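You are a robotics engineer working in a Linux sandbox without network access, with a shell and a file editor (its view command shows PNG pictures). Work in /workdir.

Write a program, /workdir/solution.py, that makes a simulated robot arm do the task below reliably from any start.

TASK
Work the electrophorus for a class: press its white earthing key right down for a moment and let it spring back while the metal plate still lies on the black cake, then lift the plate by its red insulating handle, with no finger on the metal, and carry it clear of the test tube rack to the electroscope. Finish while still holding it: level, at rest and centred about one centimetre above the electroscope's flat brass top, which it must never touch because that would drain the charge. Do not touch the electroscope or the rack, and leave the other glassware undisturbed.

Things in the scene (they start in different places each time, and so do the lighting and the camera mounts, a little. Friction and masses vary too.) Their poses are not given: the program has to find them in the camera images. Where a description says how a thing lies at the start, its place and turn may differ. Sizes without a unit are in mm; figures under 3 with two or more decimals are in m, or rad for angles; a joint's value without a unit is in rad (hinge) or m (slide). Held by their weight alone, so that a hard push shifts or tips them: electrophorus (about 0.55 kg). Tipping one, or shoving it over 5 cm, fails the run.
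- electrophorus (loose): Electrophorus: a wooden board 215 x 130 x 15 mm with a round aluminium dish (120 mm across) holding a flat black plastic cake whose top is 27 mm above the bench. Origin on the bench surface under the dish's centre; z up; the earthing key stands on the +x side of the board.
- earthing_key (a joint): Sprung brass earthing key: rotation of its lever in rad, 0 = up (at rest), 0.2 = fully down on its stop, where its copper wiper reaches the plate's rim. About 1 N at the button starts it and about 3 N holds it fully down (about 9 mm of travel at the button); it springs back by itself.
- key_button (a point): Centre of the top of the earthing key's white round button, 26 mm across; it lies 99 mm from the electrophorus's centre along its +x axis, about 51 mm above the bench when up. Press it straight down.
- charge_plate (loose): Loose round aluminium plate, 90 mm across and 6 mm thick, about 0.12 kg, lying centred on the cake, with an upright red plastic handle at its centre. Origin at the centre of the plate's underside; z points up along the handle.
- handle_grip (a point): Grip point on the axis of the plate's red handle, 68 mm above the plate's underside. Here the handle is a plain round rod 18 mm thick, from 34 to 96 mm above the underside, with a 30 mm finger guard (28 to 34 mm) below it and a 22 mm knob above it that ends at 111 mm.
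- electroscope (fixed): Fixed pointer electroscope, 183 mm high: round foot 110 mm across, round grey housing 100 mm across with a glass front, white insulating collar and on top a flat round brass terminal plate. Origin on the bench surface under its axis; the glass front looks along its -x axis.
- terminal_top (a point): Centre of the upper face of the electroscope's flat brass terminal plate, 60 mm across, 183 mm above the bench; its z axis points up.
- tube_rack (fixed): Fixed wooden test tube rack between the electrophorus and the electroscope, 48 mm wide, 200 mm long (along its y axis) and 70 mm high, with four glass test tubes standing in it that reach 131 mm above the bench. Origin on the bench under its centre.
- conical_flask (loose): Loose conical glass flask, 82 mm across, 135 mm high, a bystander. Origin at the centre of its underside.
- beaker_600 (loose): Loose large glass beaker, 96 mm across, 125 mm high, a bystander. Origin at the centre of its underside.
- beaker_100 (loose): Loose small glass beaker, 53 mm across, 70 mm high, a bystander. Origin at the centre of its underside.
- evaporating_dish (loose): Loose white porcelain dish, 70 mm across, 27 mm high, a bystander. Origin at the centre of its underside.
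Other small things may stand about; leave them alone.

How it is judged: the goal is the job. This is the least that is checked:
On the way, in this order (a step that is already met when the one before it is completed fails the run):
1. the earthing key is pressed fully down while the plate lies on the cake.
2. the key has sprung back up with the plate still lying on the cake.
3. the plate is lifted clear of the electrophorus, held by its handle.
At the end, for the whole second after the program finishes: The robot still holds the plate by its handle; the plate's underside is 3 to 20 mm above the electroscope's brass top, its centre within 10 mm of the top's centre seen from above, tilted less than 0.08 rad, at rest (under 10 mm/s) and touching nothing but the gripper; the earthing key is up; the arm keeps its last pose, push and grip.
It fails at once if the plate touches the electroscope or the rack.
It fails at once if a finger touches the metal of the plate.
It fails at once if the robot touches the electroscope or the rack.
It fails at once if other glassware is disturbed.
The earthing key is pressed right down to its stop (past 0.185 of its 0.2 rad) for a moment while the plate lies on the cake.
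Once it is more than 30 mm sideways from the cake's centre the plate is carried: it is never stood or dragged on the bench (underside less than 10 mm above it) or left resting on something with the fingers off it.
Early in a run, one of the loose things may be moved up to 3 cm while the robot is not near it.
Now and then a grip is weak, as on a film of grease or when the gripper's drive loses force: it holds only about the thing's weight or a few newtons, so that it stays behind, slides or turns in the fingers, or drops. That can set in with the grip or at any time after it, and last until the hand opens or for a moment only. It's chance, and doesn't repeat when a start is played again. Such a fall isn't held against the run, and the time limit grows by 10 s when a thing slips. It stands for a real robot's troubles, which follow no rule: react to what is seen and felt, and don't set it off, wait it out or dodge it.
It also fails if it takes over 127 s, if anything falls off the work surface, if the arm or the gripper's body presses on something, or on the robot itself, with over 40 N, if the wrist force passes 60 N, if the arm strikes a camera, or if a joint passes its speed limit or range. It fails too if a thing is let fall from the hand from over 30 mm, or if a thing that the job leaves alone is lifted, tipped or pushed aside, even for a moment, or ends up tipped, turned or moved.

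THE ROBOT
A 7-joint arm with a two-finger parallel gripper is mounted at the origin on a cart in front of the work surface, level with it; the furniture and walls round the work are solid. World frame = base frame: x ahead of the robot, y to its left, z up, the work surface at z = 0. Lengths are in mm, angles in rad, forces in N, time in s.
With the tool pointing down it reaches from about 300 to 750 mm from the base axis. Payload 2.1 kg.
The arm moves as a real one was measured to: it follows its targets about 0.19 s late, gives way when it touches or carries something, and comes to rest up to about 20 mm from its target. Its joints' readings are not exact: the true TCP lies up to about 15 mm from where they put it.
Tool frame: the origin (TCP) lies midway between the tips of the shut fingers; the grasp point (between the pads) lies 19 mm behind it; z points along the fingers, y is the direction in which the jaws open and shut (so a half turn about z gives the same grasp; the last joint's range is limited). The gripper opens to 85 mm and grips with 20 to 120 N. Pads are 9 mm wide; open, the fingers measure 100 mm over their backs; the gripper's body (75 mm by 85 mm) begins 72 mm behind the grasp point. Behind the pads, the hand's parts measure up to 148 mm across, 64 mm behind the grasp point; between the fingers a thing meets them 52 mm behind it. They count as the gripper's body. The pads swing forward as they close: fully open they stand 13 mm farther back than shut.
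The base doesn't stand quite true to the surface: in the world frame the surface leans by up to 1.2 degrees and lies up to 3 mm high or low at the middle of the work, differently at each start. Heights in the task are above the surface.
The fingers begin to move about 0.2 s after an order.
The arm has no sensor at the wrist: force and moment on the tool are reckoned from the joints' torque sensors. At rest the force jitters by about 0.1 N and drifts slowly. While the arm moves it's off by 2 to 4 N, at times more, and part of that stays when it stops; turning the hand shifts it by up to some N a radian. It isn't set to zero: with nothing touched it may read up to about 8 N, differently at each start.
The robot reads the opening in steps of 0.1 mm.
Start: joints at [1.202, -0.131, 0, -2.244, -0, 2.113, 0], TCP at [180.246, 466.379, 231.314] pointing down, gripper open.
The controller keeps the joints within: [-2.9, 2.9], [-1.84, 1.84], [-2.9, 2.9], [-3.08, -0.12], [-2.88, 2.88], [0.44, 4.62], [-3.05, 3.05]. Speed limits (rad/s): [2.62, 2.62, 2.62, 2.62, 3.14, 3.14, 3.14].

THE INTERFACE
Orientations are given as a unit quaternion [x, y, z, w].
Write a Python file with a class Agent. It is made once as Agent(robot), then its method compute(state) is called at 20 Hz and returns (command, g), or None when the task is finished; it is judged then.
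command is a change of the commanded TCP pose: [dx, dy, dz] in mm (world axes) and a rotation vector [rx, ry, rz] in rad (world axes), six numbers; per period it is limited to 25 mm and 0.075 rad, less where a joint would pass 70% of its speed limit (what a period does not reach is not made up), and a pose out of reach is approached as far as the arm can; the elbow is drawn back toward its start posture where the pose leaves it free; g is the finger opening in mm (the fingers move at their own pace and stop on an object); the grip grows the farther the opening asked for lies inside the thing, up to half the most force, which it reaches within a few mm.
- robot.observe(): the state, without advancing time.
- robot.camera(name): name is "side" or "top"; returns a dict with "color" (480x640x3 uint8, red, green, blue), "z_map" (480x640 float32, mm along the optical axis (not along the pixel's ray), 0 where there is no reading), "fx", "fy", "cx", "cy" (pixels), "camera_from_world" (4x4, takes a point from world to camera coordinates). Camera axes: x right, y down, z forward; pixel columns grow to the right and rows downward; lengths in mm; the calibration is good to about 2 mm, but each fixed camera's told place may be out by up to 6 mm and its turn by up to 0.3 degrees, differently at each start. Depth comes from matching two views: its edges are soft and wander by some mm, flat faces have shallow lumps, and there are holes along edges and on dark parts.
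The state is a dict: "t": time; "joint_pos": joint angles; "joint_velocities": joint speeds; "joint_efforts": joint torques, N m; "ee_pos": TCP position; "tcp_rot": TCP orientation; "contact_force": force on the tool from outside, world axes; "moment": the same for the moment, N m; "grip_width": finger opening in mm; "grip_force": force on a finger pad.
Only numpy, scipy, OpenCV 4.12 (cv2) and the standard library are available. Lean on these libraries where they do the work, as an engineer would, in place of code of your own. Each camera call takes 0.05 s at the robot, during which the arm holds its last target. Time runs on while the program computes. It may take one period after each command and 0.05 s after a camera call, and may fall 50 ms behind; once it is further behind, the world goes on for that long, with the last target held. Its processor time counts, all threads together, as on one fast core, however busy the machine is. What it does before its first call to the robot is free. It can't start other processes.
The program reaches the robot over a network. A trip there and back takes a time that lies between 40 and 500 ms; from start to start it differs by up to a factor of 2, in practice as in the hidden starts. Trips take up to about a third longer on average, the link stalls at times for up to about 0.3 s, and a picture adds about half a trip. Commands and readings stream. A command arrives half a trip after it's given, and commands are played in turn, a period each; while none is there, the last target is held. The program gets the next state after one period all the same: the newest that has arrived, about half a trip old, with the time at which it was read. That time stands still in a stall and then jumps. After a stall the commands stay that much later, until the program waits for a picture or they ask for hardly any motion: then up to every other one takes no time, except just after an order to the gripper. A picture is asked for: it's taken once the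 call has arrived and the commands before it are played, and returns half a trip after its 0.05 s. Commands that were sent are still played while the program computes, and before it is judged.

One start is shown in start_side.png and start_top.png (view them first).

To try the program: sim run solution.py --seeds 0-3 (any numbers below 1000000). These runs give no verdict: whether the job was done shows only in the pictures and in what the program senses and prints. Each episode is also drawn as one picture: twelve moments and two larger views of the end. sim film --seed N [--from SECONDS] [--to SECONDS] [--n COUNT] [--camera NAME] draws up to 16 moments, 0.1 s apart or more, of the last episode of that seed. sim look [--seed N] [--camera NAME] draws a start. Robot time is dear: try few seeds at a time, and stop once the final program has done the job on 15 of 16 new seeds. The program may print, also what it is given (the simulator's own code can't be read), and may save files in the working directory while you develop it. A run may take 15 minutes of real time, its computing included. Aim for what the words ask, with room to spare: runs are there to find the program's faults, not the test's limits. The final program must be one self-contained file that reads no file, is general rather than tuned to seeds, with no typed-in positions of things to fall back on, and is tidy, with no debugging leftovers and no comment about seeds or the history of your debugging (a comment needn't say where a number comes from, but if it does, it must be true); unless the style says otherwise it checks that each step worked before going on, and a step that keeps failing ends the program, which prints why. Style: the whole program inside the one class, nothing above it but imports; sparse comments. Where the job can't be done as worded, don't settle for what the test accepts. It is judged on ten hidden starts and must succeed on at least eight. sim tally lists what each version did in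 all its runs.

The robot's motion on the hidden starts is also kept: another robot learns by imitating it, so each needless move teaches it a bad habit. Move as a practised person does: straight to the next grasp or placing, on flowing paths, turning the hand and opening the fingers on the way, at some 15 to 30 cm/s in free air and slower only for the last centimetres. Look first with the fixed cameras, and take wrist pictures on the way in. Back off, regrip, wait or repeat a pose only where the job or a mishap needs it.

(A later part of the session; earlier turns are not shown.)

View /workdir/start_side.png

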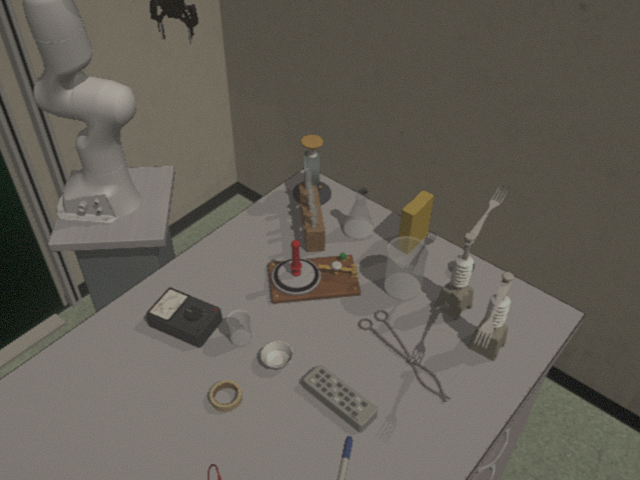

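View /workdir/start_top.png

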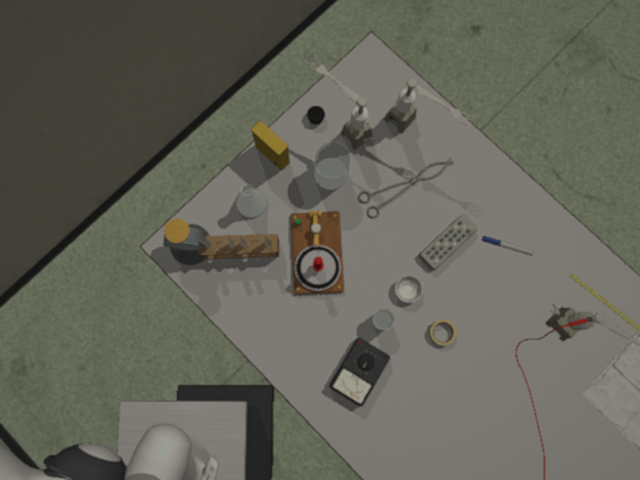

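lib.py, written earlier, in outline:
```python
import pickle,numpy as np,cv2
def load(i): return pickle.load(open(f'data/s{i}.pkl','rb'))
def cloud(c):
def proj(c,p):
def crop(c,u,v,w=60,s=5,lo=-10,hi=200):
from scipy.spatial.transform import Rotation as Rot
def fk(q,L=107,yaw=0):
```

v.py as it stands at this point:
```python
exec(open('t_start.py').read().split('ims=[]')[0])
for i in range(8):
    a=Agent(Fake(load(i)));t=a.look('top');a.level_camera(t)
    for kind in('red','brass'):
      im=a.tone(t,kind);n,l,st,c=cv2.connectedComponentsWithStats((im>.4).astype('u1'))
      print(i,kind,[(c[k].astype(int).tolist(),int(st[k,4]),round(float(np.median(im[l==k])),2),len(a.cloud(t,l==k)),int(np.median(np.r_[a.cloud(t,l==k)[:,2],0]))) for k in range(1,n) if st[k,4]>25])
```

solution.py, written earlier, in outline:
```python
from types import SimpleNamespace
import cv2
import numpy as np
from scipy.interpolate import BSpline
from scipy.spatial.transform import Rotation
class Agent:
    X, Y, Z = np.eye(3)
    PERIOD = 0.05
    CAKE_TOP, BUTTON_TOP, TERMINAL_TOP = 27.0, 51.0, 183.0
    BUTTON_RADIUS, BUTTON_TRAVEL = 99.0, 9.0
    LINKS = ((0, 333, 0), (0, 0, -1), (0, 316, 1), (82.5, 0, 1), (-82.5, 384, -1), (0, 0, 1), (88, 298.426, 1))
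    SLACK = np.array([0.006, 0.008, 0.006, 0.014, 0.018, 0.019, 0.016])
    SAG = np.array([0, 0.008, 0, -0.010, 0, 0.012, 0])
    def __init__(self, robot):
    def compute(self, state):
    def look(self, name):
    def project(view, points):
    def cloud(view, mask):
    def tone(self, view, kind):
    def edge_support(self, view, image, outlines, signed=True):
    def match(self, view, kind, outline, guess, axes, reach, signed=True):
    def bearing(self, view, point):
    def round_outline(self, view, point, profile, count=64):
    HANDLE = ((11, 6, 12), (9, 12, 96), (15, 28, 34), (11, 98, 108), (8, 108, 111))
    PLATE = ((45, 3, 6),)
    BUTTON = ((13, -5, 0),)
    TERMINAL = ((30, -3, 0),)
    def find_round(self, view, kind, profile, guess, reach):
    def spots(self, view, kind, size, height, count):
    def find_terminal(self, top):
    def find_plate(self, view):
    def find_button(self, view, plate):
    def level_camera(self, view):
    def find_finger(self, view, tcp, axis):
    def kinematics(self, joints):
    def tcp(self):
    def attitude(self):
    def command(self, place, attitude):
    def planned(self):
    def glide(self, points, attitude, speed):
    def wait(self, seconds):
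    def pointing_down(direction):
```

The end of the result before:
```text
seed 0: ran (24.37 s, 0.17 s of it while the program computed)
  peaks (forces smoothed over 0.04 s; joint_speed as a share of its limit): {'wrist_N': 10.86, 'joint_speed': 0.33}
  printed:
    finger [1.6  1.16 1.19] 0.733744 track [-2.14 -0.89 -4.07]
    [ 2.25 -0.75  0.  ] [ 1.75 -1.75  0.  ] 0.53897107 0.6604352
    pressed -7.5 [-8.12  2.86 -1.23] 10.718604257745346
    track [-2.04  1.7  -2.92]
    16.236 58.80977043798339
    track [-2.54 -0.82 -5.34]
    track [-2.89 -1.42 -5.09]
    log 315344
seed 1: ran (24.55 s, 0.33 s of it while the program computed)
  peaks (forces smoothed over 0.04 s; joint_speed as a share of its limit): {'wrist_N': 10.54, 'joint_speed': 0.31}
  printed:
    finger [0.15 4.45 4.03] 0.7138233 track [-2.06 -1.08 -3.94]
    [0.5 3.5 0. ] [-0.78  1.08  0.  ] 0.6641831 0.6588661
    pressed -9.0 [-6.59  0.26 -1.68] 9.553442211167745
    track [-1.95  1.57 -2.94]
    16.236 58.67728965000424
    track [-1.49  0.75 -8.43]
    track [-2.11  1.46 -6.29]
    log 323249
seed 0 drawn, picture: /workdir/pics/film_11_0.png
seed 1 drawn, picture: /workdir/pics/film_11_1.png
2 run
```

```bash
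cd /workdir; cat > show.py <<'E'
from lib import *
import sys
rows=[]
for h in sys.argv[1:]:
    log,pics,*_=pickle.load(open(f'data/r{h}.pkl','rb'))
    ims=[crop(p['shot'],*proj(p['shot'],p['st']['ee_pos']+[0,0,-15]),38,5)[:380] for p in pics[2:] if p['name']=='side' or p['st']['ee_pos'][1]>-200]
    ims+=[ims[0]*0]*(-len(ims)%4)
    rows+=[np.hstack(ims[i:i+4]) for i in range(0,len(ims),4)]
cv2.imwrite('b.png',np.vstack(rows))
i=np.arange(len(log))/20;G=lambda k:np.array([l['st'][k] for l in log])
P=np.array([fk(l['q'],298.426)[0] for l in log]);E=G('ee_pos');D=12
plot([('err xyz',[(i[D:],np.clip(E[D:,k]-P[:-D,k],-15,15)) for k in range(3)]),('z',[(i,E[:,2].clip(0,100)),(i+D/20,P[:,2].clip(0,100))][:1]),('F',[(i,G('contact_force')[:,k]) for k in range(3)]),('grip',[(i,G('grip_width')),(i,G('grip_force'))])],'a.png')
E
python3 show.py 323249 315344
```

View /workdir/b.png

View /workdir/a.png

View /workdir/pics/film_11_0.png

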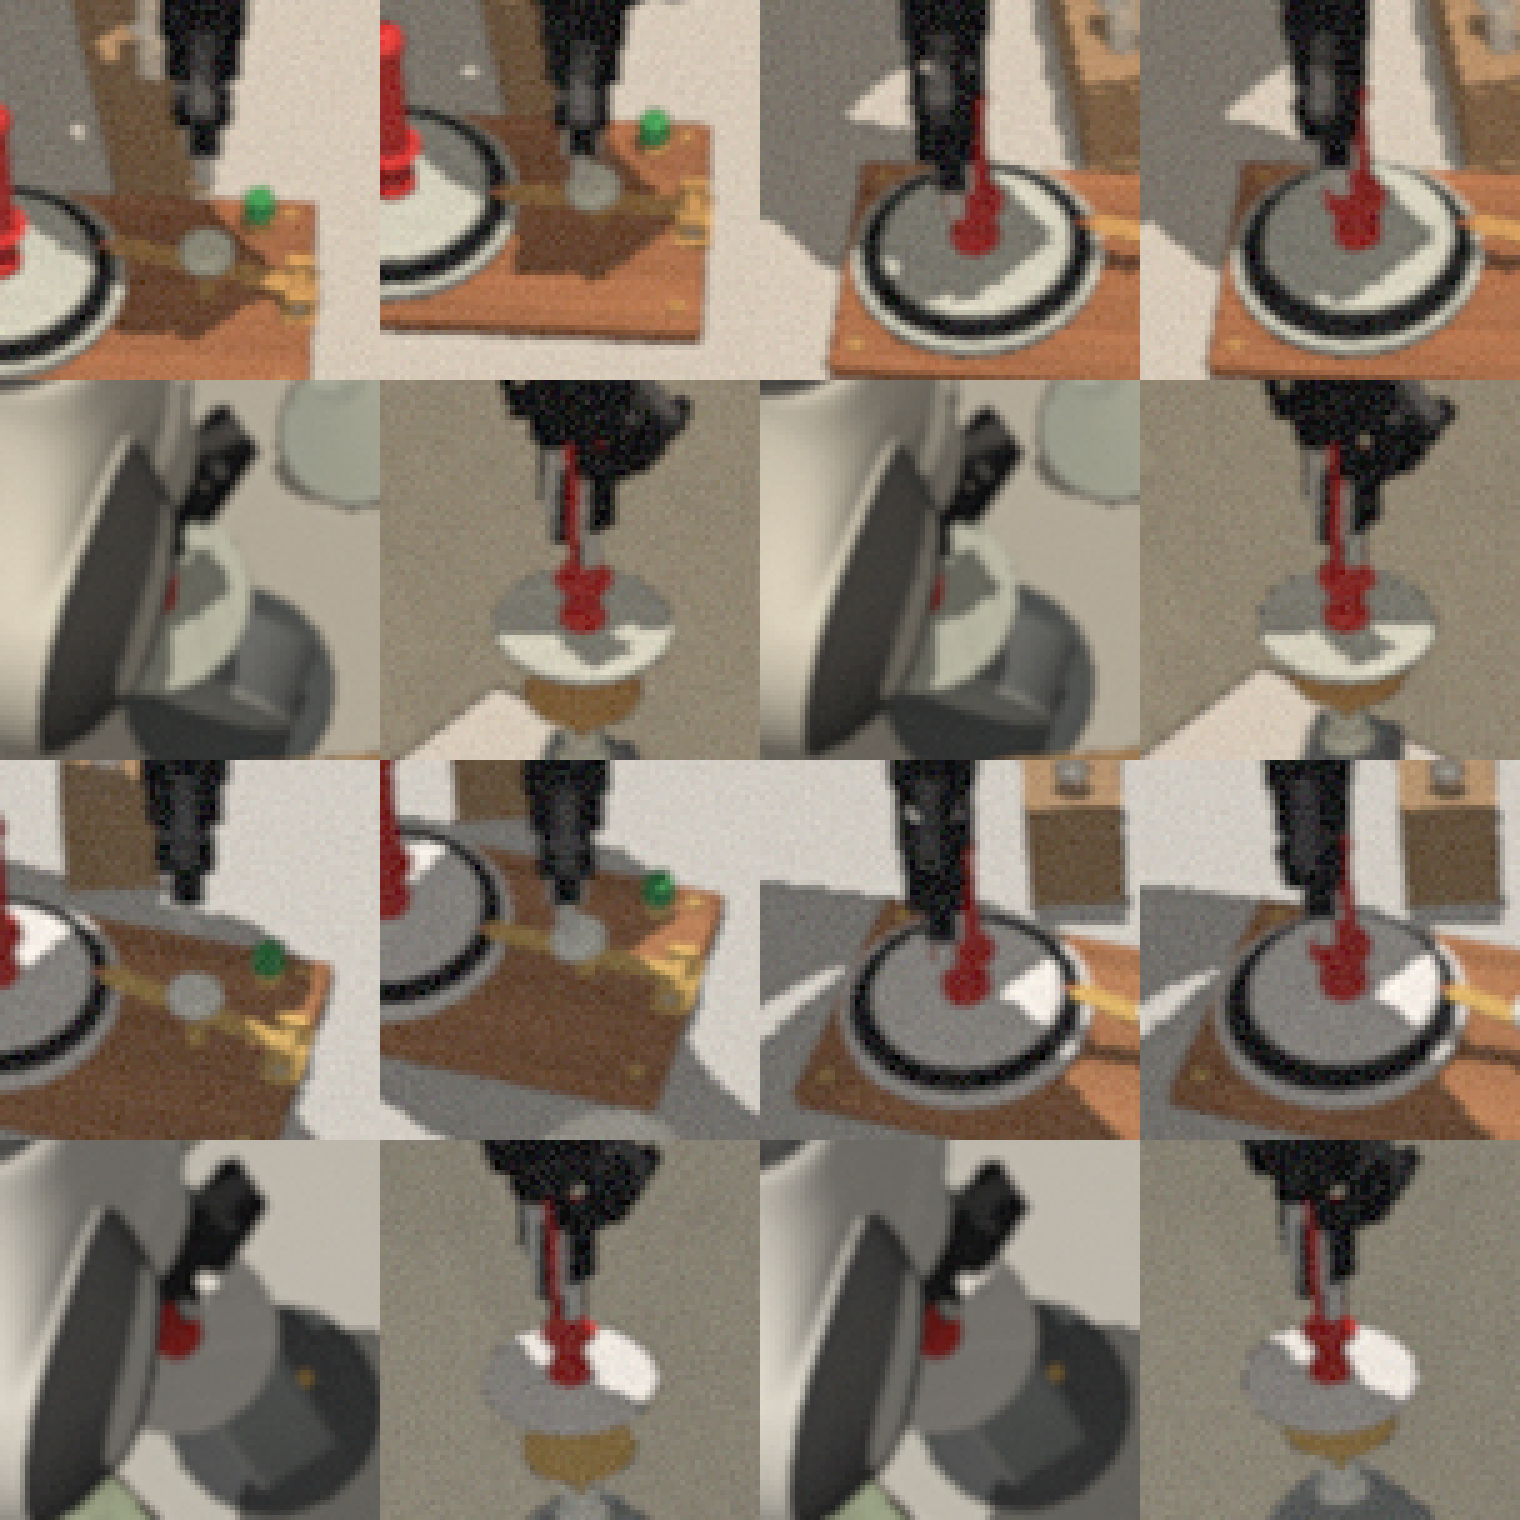

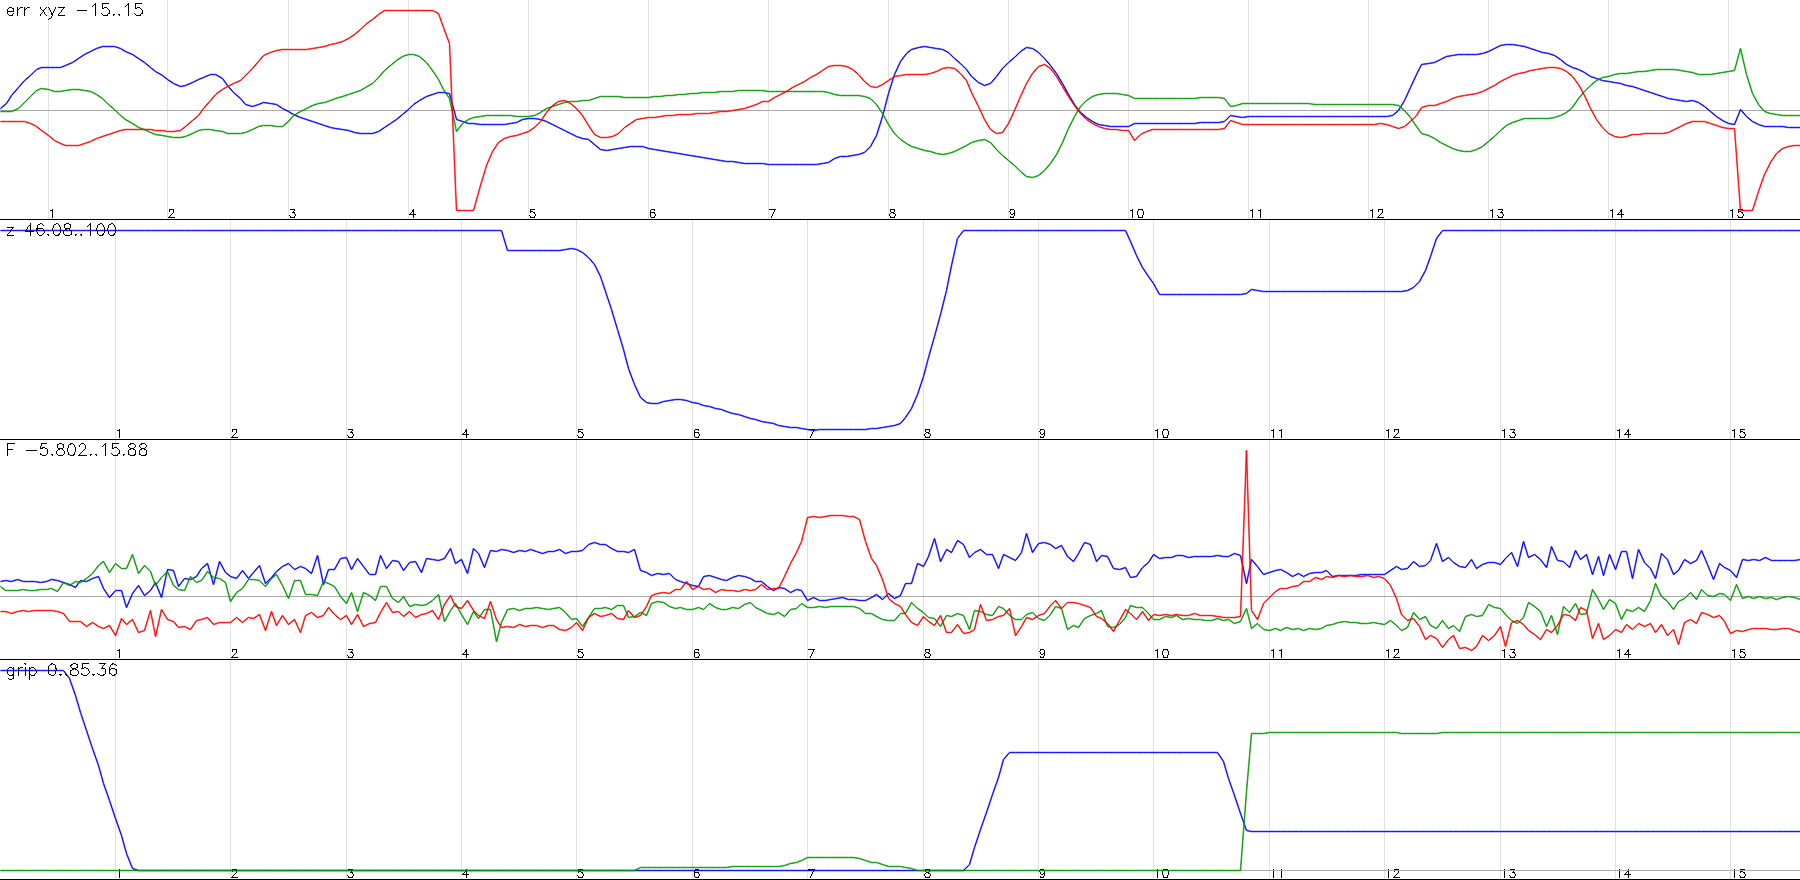

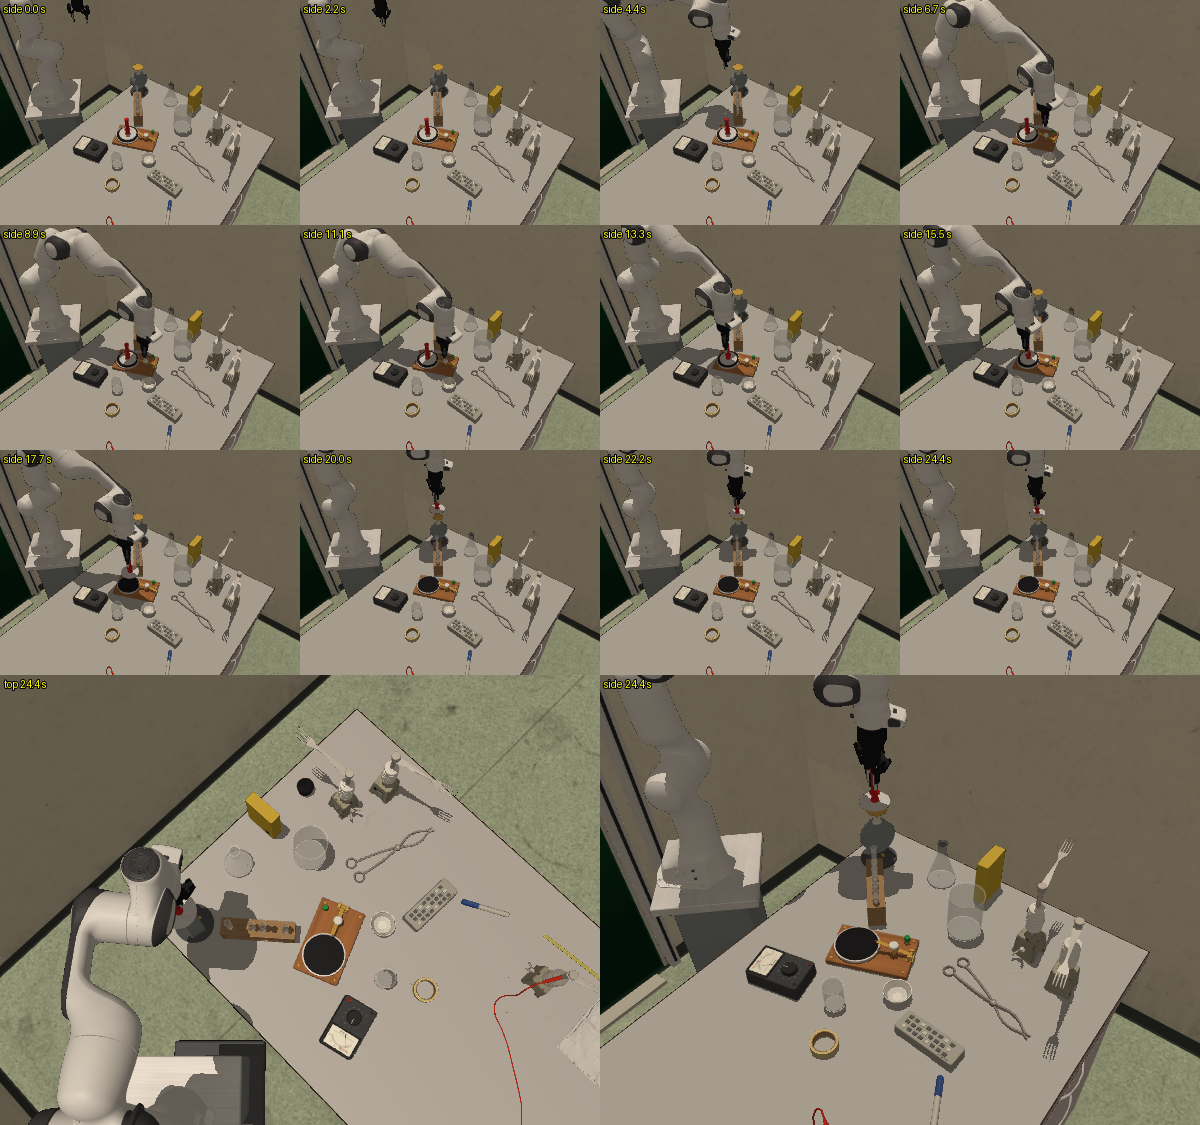

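```bash
cd /workdir; cat > replay.py <<'E'
from lib import *
from solution import Agent
import time
class Fake:
    def camera(s,n):return s.p['shot']
    def observe(s):return s.p['st']
def replay(h):
    log,pics,mounts,white,level=pickle.load(open(f'data/r{h}.pkl','rb'))
    f=Fake();a=Agent(f);a.mounts,a.white,a.level=mounts,white,level
    def view(k):
        f.p=pics[k];a.offset=pics[k]['offset'];return a.look(pics[k]['name'])
    return a,view,pics,log
E
cat > v.py <<'E'
from replay import *
for h in(315344,323249):
    a,view,pics,log=replay(h)
    for k,p in enumerate(pics):
        v=view(k);a.offset=0
        print(k,p['name'],p['st']['t'],a.tcp(),np.abs(p['st']['joint_velocities']).max().round(3),end=' ')
        if p['name']=='side' and 2<k<8:
            q,c=a.find_finger(v,a.tcp(),a.attitude().apply(a.Z));ray,right=a.bearing(v,q)
            q-=right*(a.attitude().apply(a.Y)@right)*(11+p['st']['grip_width']/2)
            print(q-a.tcp(),c,end=' ')
            if k==3: P,c=a.find_round(v,'red',a.HANDLE,np.array([420,-380,27.]),30)
            print(a.find_round(v,'grey',a.PLATE,P,10),a.find_button(v,P),end='')
        print()
E
python3 v.py; which gcc cc; python3 -c "import numba"
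```

```bash
cd /workdir; cat > ident.py <<'E'
from lib import *
np.set_printoptions(precision=4)
q0=np.array([1.202,-.131,0,-2.244,0,2.113,0]);L=298.426
def getrun(h):
    if h=='exp1':
        log=[dict(st=a,p=b,r=c) for a,b,c in pickle.load(open('data/exp1.pkl','rb'))[0]]
        fix=Rot.from_quat(log[0]['st']['tcp_rot']).inv()*Rot.from_matrix(fk(q0,L)[1]);trip=.367
    else:
        log,pics=pickle.load(open(f'data/r{h}.pkl','rb'))[:2];fix=Rot.identity();trip=pics[0]['st']['t']-.05
    q=q0.copy();Q=[]
    for l in log:
        for kk in (.04,0):
            p,R,J=fk(q,L);e=np.r_[l['p']-p,(Rot.from_quat(l['r'])*fix*Rot.from_matrix(R).inv()).as_rotvec()];Ji=np.linalg.pinv(J)
            q=q+Ji@e-kk*q[2]*(np.eye(7)-Ji@J)[2]
        Q.append(q)
    t=np.array([l['st']['t'] for l in log]);tc=t.copy()
    for i in range(len(t)-2,-1,-1):
        if t[i+1]-t[i]>.1 or (i and t[i]-t[i-1]<.02): tc[i]=tc[i+1]-.05
    return t,tc+trip,np.array(Q),np.array([l['st']['joint_pos'] for l in log]),log
if __name__=='__main__':
    import sys
    t,tc,Q,M,log=getrun(sys.argv[1])
    Qi=np.array([np.interp(t,tc+.1,Q[:,j]) for j in range(7)]).T
    Pi=np.array([np.interp(t,tc+.2,[l['q'][j] for l in log]) for j in range(7)]).T
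    V=np.array([l['st']['joint_velocities'] for l in log])
    plot([(f'j{j+1} blue q-qc, green v, red q-plan',[(t,np.clip(M[:,j]-Qi[:,j],-.04,.04)),(t,np.clip(V[:,j]*.2,-.04,.04)),(t,np.clip(M[:,j]-Pi[:,j],-.04,.04))]) for j in range(7)],'a.png')
E
python3 ident.py 315344
```

View /workdir/a.png

```text
0 top 0.4167 [179.6 468.5 224. ] 0.001 
1 side 1.0167 [179.6 468.5 224. ] 0.001 
2 top 6.0917 [ 502.6 -418.1   98.3] 0.033 
3 side 6.6917 [ 503.6 -417.9  100.2] 0.001 [ 6.5 -1.2 -0.7] 0.73316973 (array([ 422.2, -381.5,   27. ]), np.float32(0.7114079)) (array([ 512.3, -420.1,   51. ]), np.float32(0.66087174))
4 top 9.9583 [ 497.7 -417.1   51.8] 0.015 
5 side 10.5583 [ 497.7 -417.1   51.8] 0.001 [ 6.  -1.  -0.5] 0.6814667 (array([ 422.5, -381.2,   27. ]), np.float32(0.6844806)) (array([ 508.5, -427.4,   51. ]), np.float32(0.58309484))
6 side 14.2167 [ 412.7 -385.7   87.9] 0.006 [6.7 0.8 0.7] 0.69593203 (array([ 425.2, -382.5,   27. ]), np.float32(0.6374589)) (array([ 515.1, -420.3,   51. ]), np.float32(0.74696493))
7 side 16.325 [ 413.7 -386.6   88.7] 0.003 [ 6.6 -0.5 -0.5] 0.7248664 (array([ 425.8, -380. ,   27. ]), np.float32(0.64172256)) (array([ 515.1, -420.3,   51. ]), np.float32(0.7479226))
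8 top 20.4833 [505.1 -30.7 277.5] 0.019 
9 side 21.0833 [505.2 -30.2 277.5] 0.001 
10 top 22.2917 [504.7 -30.8 263.7] 0.017 
11 side 22.8917 [504.9 -30.8 263.8] 0.001 
0 top 0.4333 [176.2 465.9 231.8] 0.001 
1 side 1.0417 [176.2 465.9 231.8] 0.001 
2 top 6.1417 [ 524.8 -399.7  103.6] 0.028 
3 side 6.75 [ 525.6 -399.6  105.4] 0.001 [-3.8  4.3  3.5] 0.708614 (array([ 426.5, -374.2,   27. ]), np.float32(0.7235317)) (array([ 523.9, -390.1,   51. ]), np.float32(0.65904135))
4 top 10.2667 [ 520.1 -401.6   53.6] 0.013 
5 side 10.8667 [ 520.1 -401.6   53.6] 0.001 [-4.   5.1  4.1] 0.6745793 (array([ 428.5, -375. ,   27. ]), np.float32(0.70260704)) (array([ 520.8, -398.9,   51. ]), np.float32(0.6084722))
6 side 14.5917 [ 426.8 -389.1   89.6] 0.004 [-2.6  6.5  5.9] 0.69878453 (array([ 429. , -374.8,   27. ]), np.float32(0.6657127)) (array([ 526.9, -392.1,   51. ]), np.float32(0.75954694))
7 side 16.7083 [ 427.6 -390.    90.3] 0.003 [-3.2  5.   4.5] 0.72473884 (array([ 430.8, -372. ,   27. ]), np.float32(0.67779243)) (array([ 526.9, -392.1,   51. ]), np.float32(0.75906396))
8 top 20.575 [ 570.2 -119.2  276.1] 0.009 
9 side 21.175 [ 570.5 -118.7  276.2] 0.001 
10 top 22.4 [ 569.7 -117.9  264.3] 0.011 
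11 side 23.0167 [ 569.9 -118.   264.3] 0.001 
which: no gcc in (/usr/local/sbin:/usr/local/bin:/usr/sbin:/usr/bin:/sbin:/bin)
which: no cc in (/usr/local/sbin:/usr/local/bin:/usr/sbin:/usr/bin:/sbin:/bin)
Traceback (most recent call last):
  File "<string>", line 1, in <module>
    import numba
ModuleNotFoundError: No module named 'numba'
```

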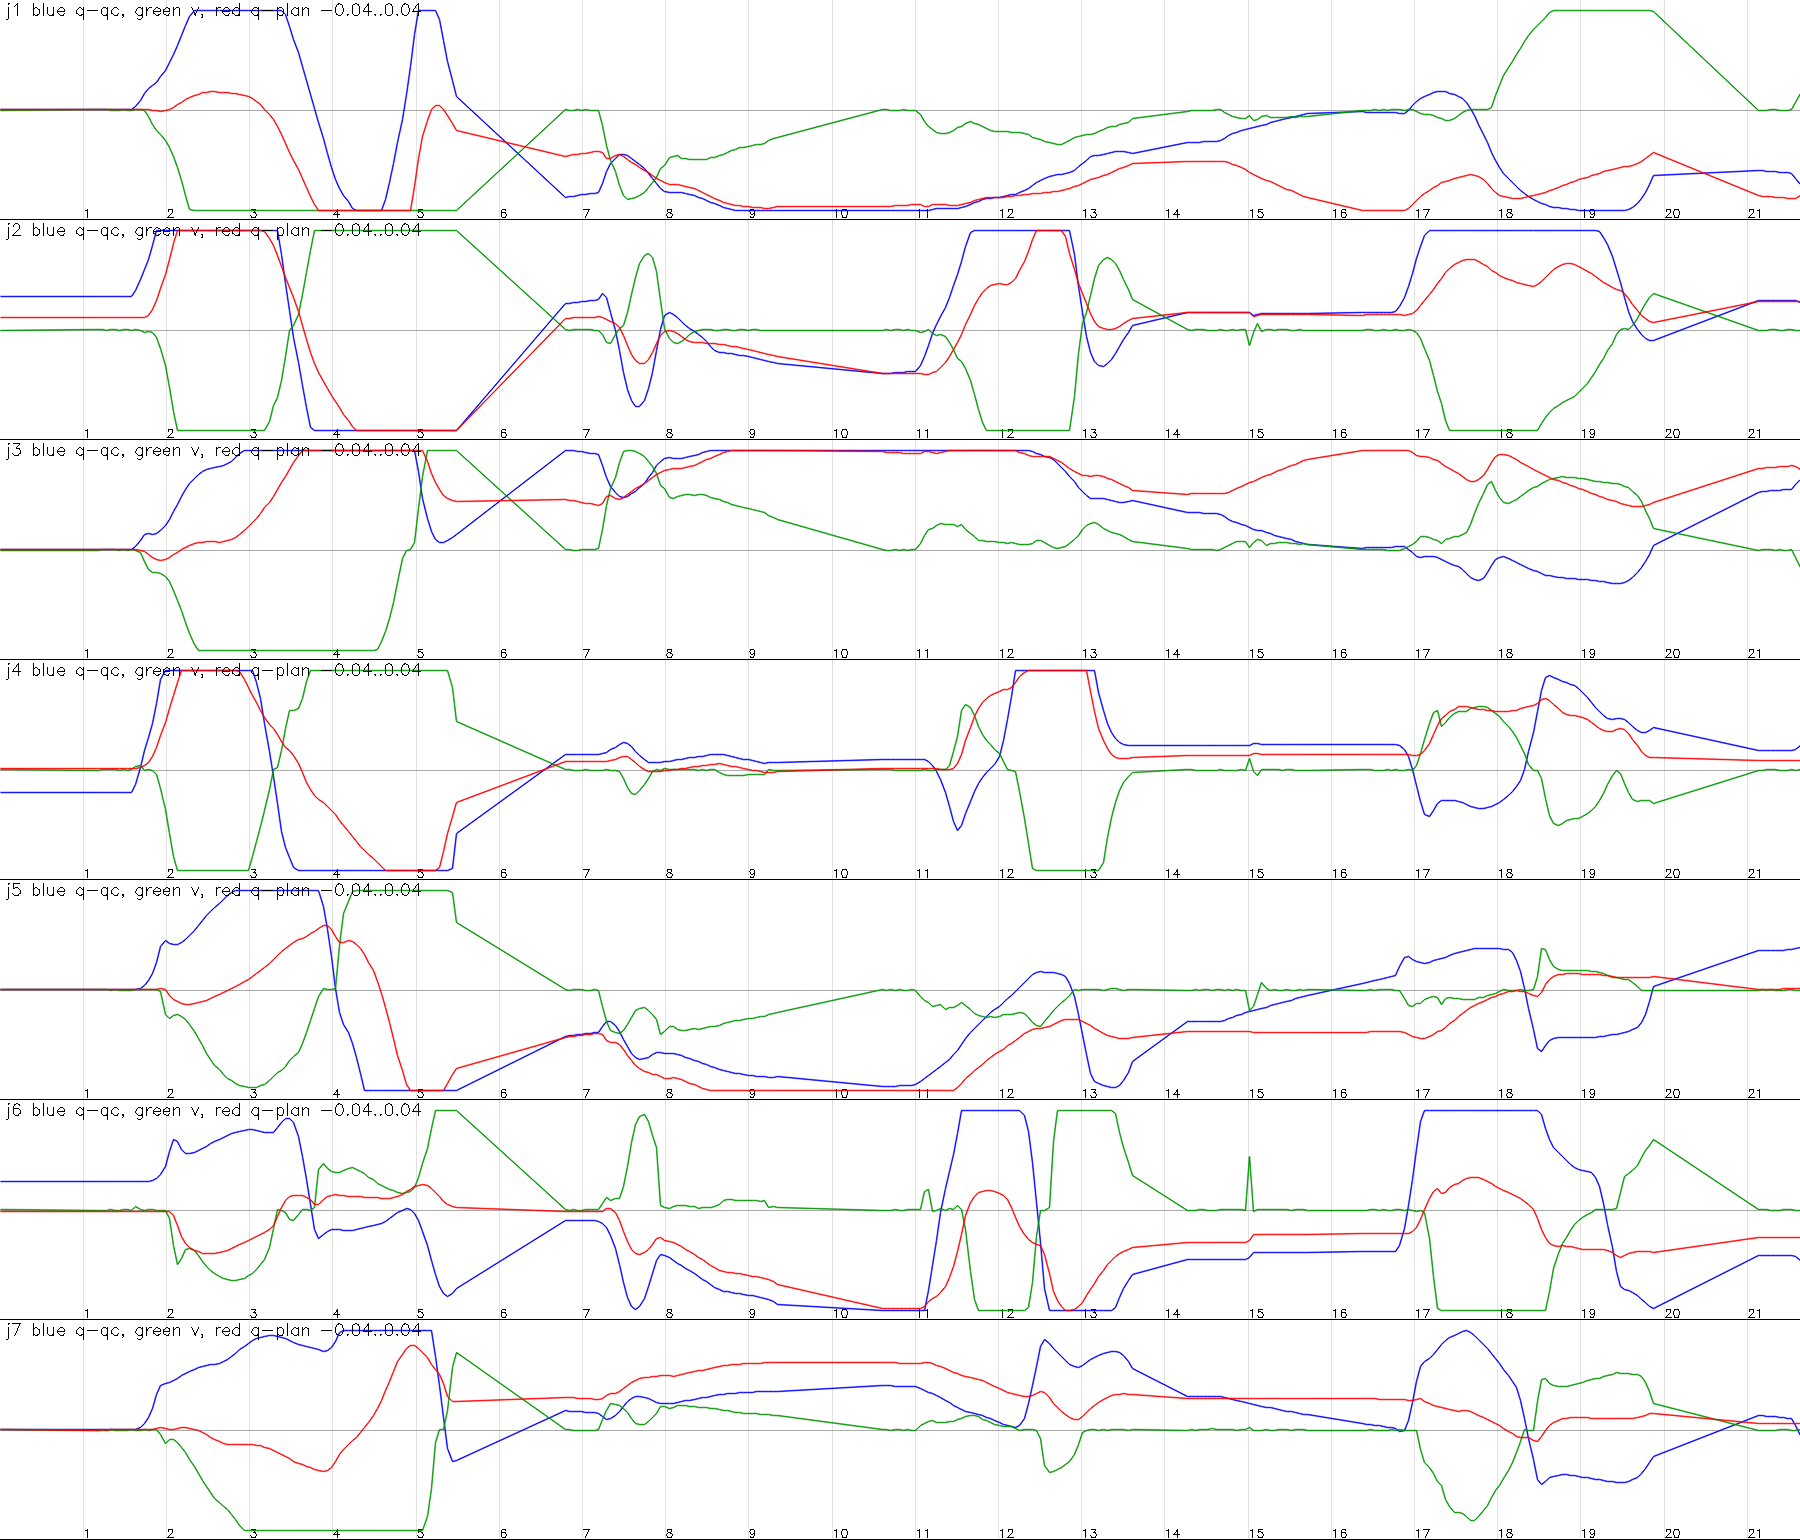

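```bash
cd /workdir; cat > fit.py <<'E'
from ident import *
import sys
rows=[]
for h in sys.argv[1:]:
    t,tc,Q,M,log=getrun(h)
    V=np.array([l['st']['joint_velocities'] for l in log]);F=np.array([l['st']['contact_force'] for l in log])
    Qi=np.array([np.interp(t,tc+.05,Q[:,j]) for j in range(7)]).T
    for i in range(12,len(t)-3):
        if np.abs(np.diff(t[i-11:i+3])-.05).max()>.012: continue
        st=log[i]['st']
        if st['ee_pos'][2]<62 or (st['grip_force']>1 and st['ee_pos'][2]<95): continue
        p,R,J=fk(M[i],L);pc,Rc,_=fk(Qi[i],L)
        q=M[i].copy();q3=q[2]+.15*V[i,2]+.008*np.tanh(V[i,2]/.003)
        for k in range(3):
            a,B,Jk=fk(q,L);q=q+np.linalg.solve(np.vstack([Jk,np.eye(7)[2]]),np.r_[pc-a,Rot.from_matrix(Rc@B.T).as_rotvec(),q3-q[2]])
        Jm=J.copy();Jm[:3]/=1000
        rows.append(dict(e=q-M[i],v=V[i],a=(V[i+1]-V[i-1])*10,J=Jm,held=st['grip_force']>20,tau=st['joint_efforts']))
G=lambda k:np.array([r[k] for r in rows]);e,v,a,J,held,tau=map(G,('e','v','a','J','held','tau'))
Kt=np.einsum('nij,nik->njk',J[:,:3],J[:,:3]);Kr=np.einsum('nij,nik->njk',J[:,3:],J[:,3:])
mv=lambda K,x:np.einsum('njk,nk->nj',K,x)
for j in range(7):
    m=np.abs(v[:,j])>.008
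    base=[v[:,j],np.sign(v[:,j]),1+0*v[:,j],a[:,j]]
    for name,cols in(('diag',base),('+load',base+[held*J[:,2,j],np.sign(v[:,j])*np.abs(tau[:,j]),np.tanh(v[:,j]/.08)]),('cart',base+[mv(Kt,e)[:,j],mv(Kt,v)[:,j],mv(Kr,e)[:,j],mv(Kr,v)[:,j]])):
        A=np.array(cols).T[m];k=np.linalg.lstsq(A,e[m,j],rcond=None)[0];print(j+1,name,m.sum(),k,(A@k-e[m,j]).std().round(4))
E
python3 fit.py exp1 315344 323249
```

```text
1 diag 590 [ 0.1667  0.0041 -0.0033  0.014 ] 0.0052
1 +load 590 [ 0.1695  0.0044 -0.0032  0.0141 -0.      0.0003 -0.0016] 0.0052
1 cart 590 [ 0.1795  0.0033 -0.0027  0.0112  0.9019 -0.1797  0.0769 -0.0187] 0.0047
2 diag 512 [ 0.2488  0.0077 -0.0112  0.0284] 0.0104
2 +load 512 [ 0.2501  0.0297 -0.0141  0.0282 -0.0122 -0.0005 -0.0078] 0.0084
2 cart 512 [ 0.2505  0.0124 -0.01    0.027   0.2566 -0.2288  0.0066 -0.0638] 0.0059
3 diag 588 [0.15  0.008 0.    0.   ] 0.0
3 +load 588 [ 0.15   0.008 -0.     0.    -0.     0.     0.   ] 0.0
3 cart 588 [ 0.15    0.008   0.     -0.      0.0003 -0.      0.0001 -0.    ] 0.0
4 diag 475 [ 0.2525  0.009  -0.0027  0.0255] 0.0112
4 +load 475 [ 0.2585 -0.0246 -0.003   0.025  -0.0151  0.0016 -0.0071] 0.0106
4 cart 475 [ 0.2743  0.0141 -0.0012  0.0245 -0.0201 -0.3567 -0.2875  0.1209] 0.0065
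5 diag 426 [0.2007 0.0148 0.0053 0.0124] 0.0042
5 +load 426 [ 0.2129  0.0235  0.0088  0.0133 -1.3605 -0.0045 -0.0087] 0.0037
5 cart 426 [ 0.1989  0.016   0.004   0.0091 -0.8183  0.0363  0.0428 -0.0213] 0.0031
6 diag 427 [ 0.1893  0.0146 -0.0052  0.0154] 0.01
6 +load 427 [ 0.2124  0.0294 -0.0021  0.0154  0.0024 -0.0044 -0.0125] 0.0093
6 cart 427 [ 0.1569  0.0266 -0.0034  0.0117 -2.3584  0.1222 -0.1762  0.0161] 0.0038
7 diag 509 [0.2161 0.01   0.0002 0.0144] 0.0112
7 +load 509 [ 0.2223  0.0126  0.0011  0.0138  0.      0.0128 -0.0115] 0.0109
7 cart 509 [ 0.2015  0.0053 -0.0003  0.0079 -0.      0.      0.5515 -0.1063] 0.009
```

```bash
cd /workdir; cat > fit2.py <<'E'
from ident import *
import sys
np.set_printoptions(precision=3,suppress=True)
dt=.025;runs=[]
for h in sys.argv[1:]:
    t,tc,Q,M,log=getrun(h);T=np.arange(0,t[-1],dt)
    I=lambda tt,A:np.array([np.interp(T,tt,c) for c in np.array(A).T]).T
    Mi=I(t,M);Qi=np.vstack([q0,Q])[np.searchsorted(tc,T)];V=I(t,[l['st']['joint_velocities'] for l in log])
    P=I(t,[l['st']['ee_pos'] for l in log]);gf=np.interp(T,t,[l['st']['grip_force'] for l in log])
    J=np.array([fk(q,L)[2] for q in Mi]);J[:,:3]/=1000
    gap=np.r_[np.diff(t),1][np.searchsorted(t,T,'right')-1]>.07
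    d3=np.convolve(np.interp(T,T[~gap],(Mi[:,2]+.18*V[:,2]-Qi[:,2])[~gap]),np.ones(41)/41,'same')
    for i in range(len(T)):
        pc,Rc,_=fk(Qi[i],L);q=Qi[i].copy();q3=q[2]+d3[i]
        for k in range(2):
            a,B,Jk=fk(q,L);q=q+np.linalg.solve(np.vstack([Jk,np.eye(7)[2]]),np.r_[pc-a,Rot.from_matrix(Rc@B.T).as_rotvec(),q3-q[2]])
        Qi[i]=q
    touch=(P[:,2]<62)|((gf>1)&(P[:,2]<95))
    runs.append((T,Mi,Qi,V,J,touch,gap,gf>20))
Kq=np.array([40,30,50,25,35,25,10.]);In=np.array([1,1.4,.9,.7,.1,.15,.02])
x0=np.r_[400,15,37,2, 4,6,5,5,3,2,1, .6,1,.6,1.2,.8,.5,.4, 0,0,0,0,0,0,0, 1.,.03, Kq, 1.]
sc=np.r_[300,10,20,2, [2]*7,[.6]*7,[.3]*7,2,.05,Kq*.25,.5]
def sim(X,run):
    T,Mi,Qi,V,J,touch,gap,held=run;B=len(X);q=np.tile(Mi[0],(B,1));v=q*0;out=[];E=np.eye(7)
    for i in range(len(T)):
        A=J[i,:3].T@J[i,:3];C=J[i,3:].T@J[i,3:]
        K=X[:,27:34,None]*E+X[:,0,None,None]*A+X[:,1,None,None]*C
        m=X[:,34:]*In/dt
        D=(X[:,4:11]+m)[:,:,None]*E+X[:,2,None,None]*A+X[:,3,None,None]*C+K*dt
        w=X[:,26:27]/.05;qc=Qi[i]*(1-w)+Qi[max(i-2,0)]*w
        tau=np.einsum('bij,bj->bi',K,qc-q)+X[:,18:25]-(X[:,25:26]+1.2*held[i])*J[i,2]+m*v
        for it in range(4):
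            for j in range(7):
                r=tau[:,j]-(D[:,j]*v).sum(1)+D[:,j,j]*v[:,j];v[:,j]=np.sign(r)*np.maximum(abs(r)-X[:,11+j],0)/D[:,j,j]
        q=q+v*dt
        if touch[i]: q[:]=Mi[i];v[:]=V[i]
        out.append((q-Mi[i])@J[i].T*[1000,1000,1000,200,200,100])
    return np.array(out).transpose(1,0,2)
def res(X):
    R=[]
    for r in runs:
        sp=np.linalg.norm(np.einsum('nij,nj->ni',r[4][:,:3],r[3]),axis=1)+.2*abs(r[3][:,6])
        R.append((sim(X,r)*((~r[6])/(1+sp/.03))[:,None]).reshape(len(X),-1)/4)
    return np.hstack(R+[(X-x0)/sc])
x=x0.copy()
for it in range(7):
    R=res(np.vstack([x,x+np.diag(sc*.04)]));Jm=(R[1:]-R[0]).T/.04;d=np.linalg.lstsq(Jm,-R[0],rcond=None)[0]*sc
    C=x+np.array([0,.2,.5,1])[:,None]*d;c=(res(C)**2).sum(1);x=C[c.argmin()];print(c)
print('Kx,Kr,Dx,Dr',x[:4],'\nD',x[4:11],'\nfric',x[11:18],'\nbias',x[18:25],'\nload,delay',x[25:27],'\nKq',x[27:])
np.save('x.npy',x)
plot([('res',[(r[0],np.clip(e[:,k]*~r[6],-8,8)) for k in range(3)]) for r in runs for e in [sim(x[None],r)[0]]],'a.png')
E
time python3 fit2.py exp1 315344 323249
```

View /workdir/a.png

```text
[1566.533 1072.657  547.213  284.034]
[284.034 231.757 174.137 182.152]
[174.137 159.034 141.877 129.692]
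[129.692 127.583 125.305 124.465]
[124.465 123.191 121.749 120.801]
[120.801 120.375 119.899 119.59 ]
[119.59  119.483 119.363 119.281]
Kx,Kr,Dx,Dr [158.33    3.929   3.689   0.346] 
D [5.558 7.208 7.965 7.015 3.335 1.155 1.818] 
fric [0.79  0.659 0.738 0.565 0.837 0.666 0.156] 
bias [ 0.16   0.22   0.088  0.08  -0.116  0.125  0.013] 
load,delay [1.117 0.106] 
Kq [48.366 32.339 53.769 21.049 34.397 22.405  8.364  0.922]

real	0m21.707s
user	0m23.864s
sys	0m0.251s
```

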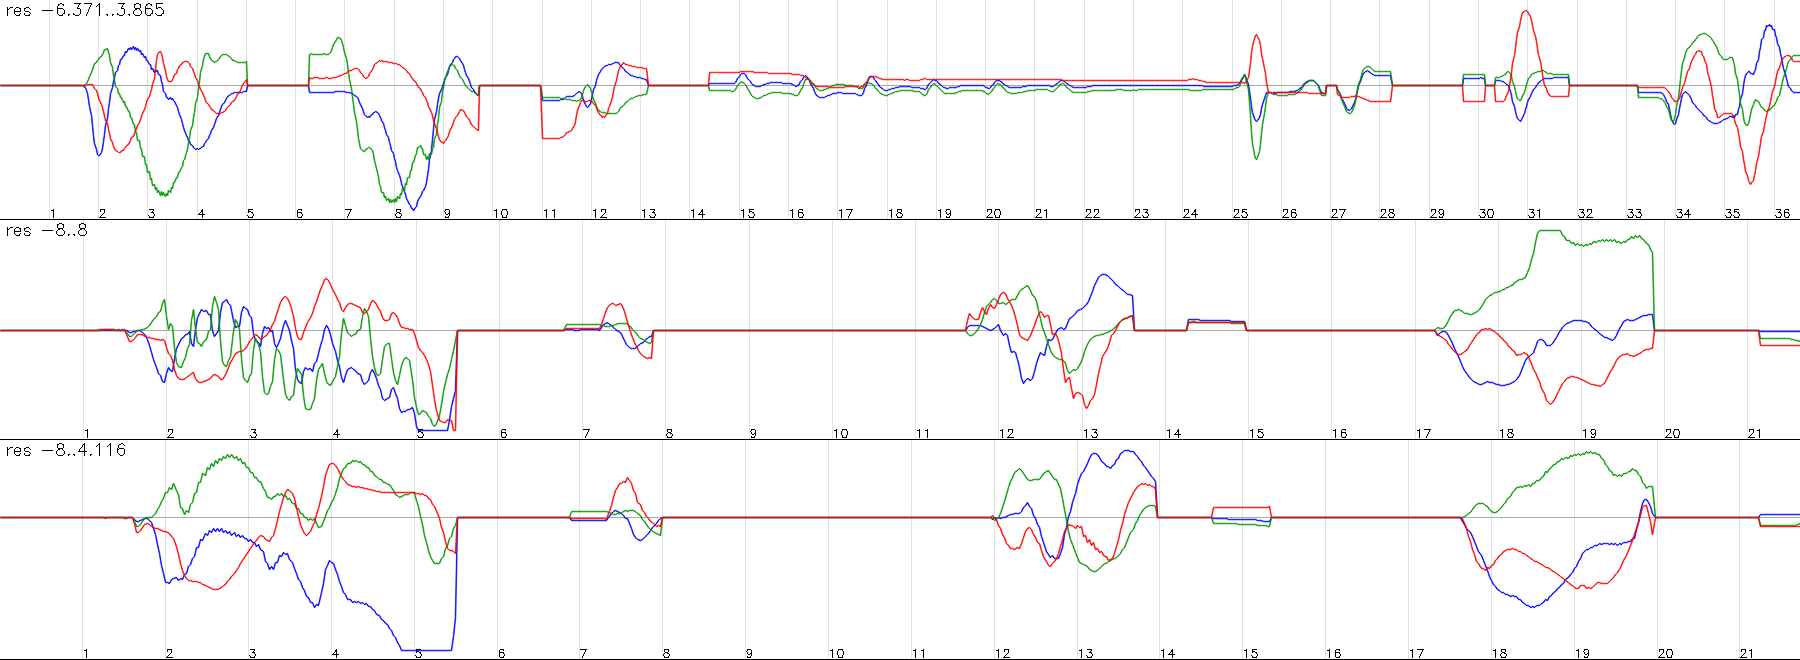

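```bash
cd /workdir; cat > v.py <<'E'
from replay import *
for h in(315344,323249):
    a,view,pics,log=replay(h);Z=a.Z
    v=view(5);a.offset=0;q,c=a.find_finger(v,a.tcp(),a.attitude().apply(Z));ray,_=a.bearing(v,q);off=q+ray*(42.5-q[2])/ray[2]-a.tcp()
    for k in(3,5,6,7):
        v=view(k);a.offset=off;ax=a.attitude().apply(Z);ray,right=a.bearing(v,a.tcp());fw=np.cross(right,ax)
        P=(a.cloud(v,v.depth>0)-a.tcp())@np.c_[right,fw,-ax];P=P[(abs(P[:,0])<15)&(abs(P[:,1])<100)]
        print(k,np.array([np.median(np.r_[P[abs(P[:,2]-z)<10,1],0]) for z in range(180,380,20)]),np.median(P[(abs(P[:,1])<20)&(P[:,2]>330),2]).round(1))
    i=pics[4]['i'];print(np.array([[l['st']['ee_pos'][2],l['st']['grip_force'],l['st']['contact_force'][2],l['p'][2]] for l in log[i-34:i+22:2]]).T)
E
python3 v.py
python3 - <<'E'
s=open('/workdir/fit2.py').read()
s=s.replace("Kq, 1.]","Kq, 1.,.5]").replace("Kq*.25,.5]","Kq*.25,.5,1]").replace("X[:,34:]","X[:,34:35]").replace("1.2*held[i]","1.2*X[:,35:]*held[i]")
open('/workdir/fit2.py','w').write(s)
E
python3 fit2.py exp1 315344 323249 | tail -7
```

```text
3 [-41.3 -45.6 -52.2 -49.4 -44.8 -45.3 -49.6 -50.7 -41.  -33. ] 371.5
5 [-37.3 -45.5 -52.9 -49.5 -44.  -43.6 -46.9 -46.  -39.8 -39.7] 375.6
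6 [-39.2 -50.  -55.3 -48.3 -44.  -47.9 -52.5 -51.3 -44.3 -39.3] 373.6
7 [-40.3 -50.5 -54.7 -45.  -43.5 -48.2 -52.4 -51.2 -45.  -36.7] 374.6
[[ 83.4  73.1  62.6  55.   53.1  53.7  54.3  54.   53.2  52.4  51.6  50.7  49.7  48.9  48.1  47.4  46.8  46.5  46.1  46.1  46.1  46.1  46.2  46.5  46.8  47.3
   49.4  55.8]
 [  0.    0.    0.    1.1   1.1   1.1   1.1   1.2   1.3   1.3   1.2   1.3   1.4   1.4   1.5   1.5   2.7   3.9   5.2   5.2   5.2   5.2   5.    3.3   2.4   1.4
    1.2   0. ]
 [ -2.1  -2.4  -1.5  -2.    0.1   0.5   0.7   1.6   1.1   0.9   0.8   0.6   0.8   0.8   0.8   0.8   3.6   6.    8.7   8.7   8.8   8.6   8.3   4.1   1.9  -0.7
   -2.   -3.1]
 [ 60.9  59.6  57.8  55.5  52.7  49.7  48.7  47.7  46.7  45.7  44.7  43.8  42.8  41.8  40.8  39.8  38.8  39.9  44.2  49.8  55.2  65.3  78.3  89.6 103.  117.5
  132.5 146.6]]
3 [-36.9 -45.3 -49.5 -44.5 -43.9 -49.7 -52.7 -50.6 -43.9 -33.1] 374.3
5 [-33.2 -40.7 -43.2 -42.8 -44.  -44.9 -46.5 -49.1 -47.3 -32.8] 372.1
6 [-43.4 -49.4 -55.4 -49.1 -46.5 -46.8 -47.7 -46.  -41.2 -32.4] 375.0
7 [-38.5 -46.7 -51.6 -44.4 -42.5 -45.5 -49.2 -48.7 -40.6 -34.1] 375.2
[[ 64.8  56.1  52.3  52.5  53.1  52.8  52.   51.1  50.4  49.8  49.1  48.4  47.6  46.9  46.2  45.7  45.5  45.3  44.9  44.9  44.9  44.9  45.   45.3  45.6  45.9
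   47.6  53.4]
 [  0.    0.    0.9   0.9   0.9   1.    1.    1.    1.1   1.2   1.3   1.4   1.4   1.5   1.5   2.4   3.1   3.9   5.1   5.1   5.1   5.1   5.    3.7   2.6   1.4
    1.2   0. ]
 [  0.7   0.1   2.1   2.3   2.5   2.1   2.6   2.6   2.8   3.3   3.    2.8   3.5   3.4   3.5   5.1   6.4   8.2  10.8  10.5  10.5  10.5  10.2   7.7   5.1   2.4
   -0.2  -2.3]
 [ 55.9  53.   50.4  49.4  48.4  47.5  46.5  45.5  44.5  43.5  42.5  41.5  40.5  39.6  38.6  37.6  36.6  37.4  41.8  47.4  53.2  63.5  76.3  87.6 100.9 115.5
  130.5 145.4]]
[113.605 112.511 111.118 109.61 ]
Kx,Kr,Dx,Dr [113.08    2.278   1.172   0.092] 
D [5.927 5.827 7.615 6.754 3.476 1.327 1.715] 
fric [0.7   0.489 0.7   0.413 0.805 0.555 0.144] 
bias [ 0.084  0.223  0.123 -0.    -0.127  0.113  0.017] 
load,delay [0.759 0.107] 
Kq [48.897 26.107 54.42  20.725 36.375 19.848  8.391  0.709  0.47 ]
```

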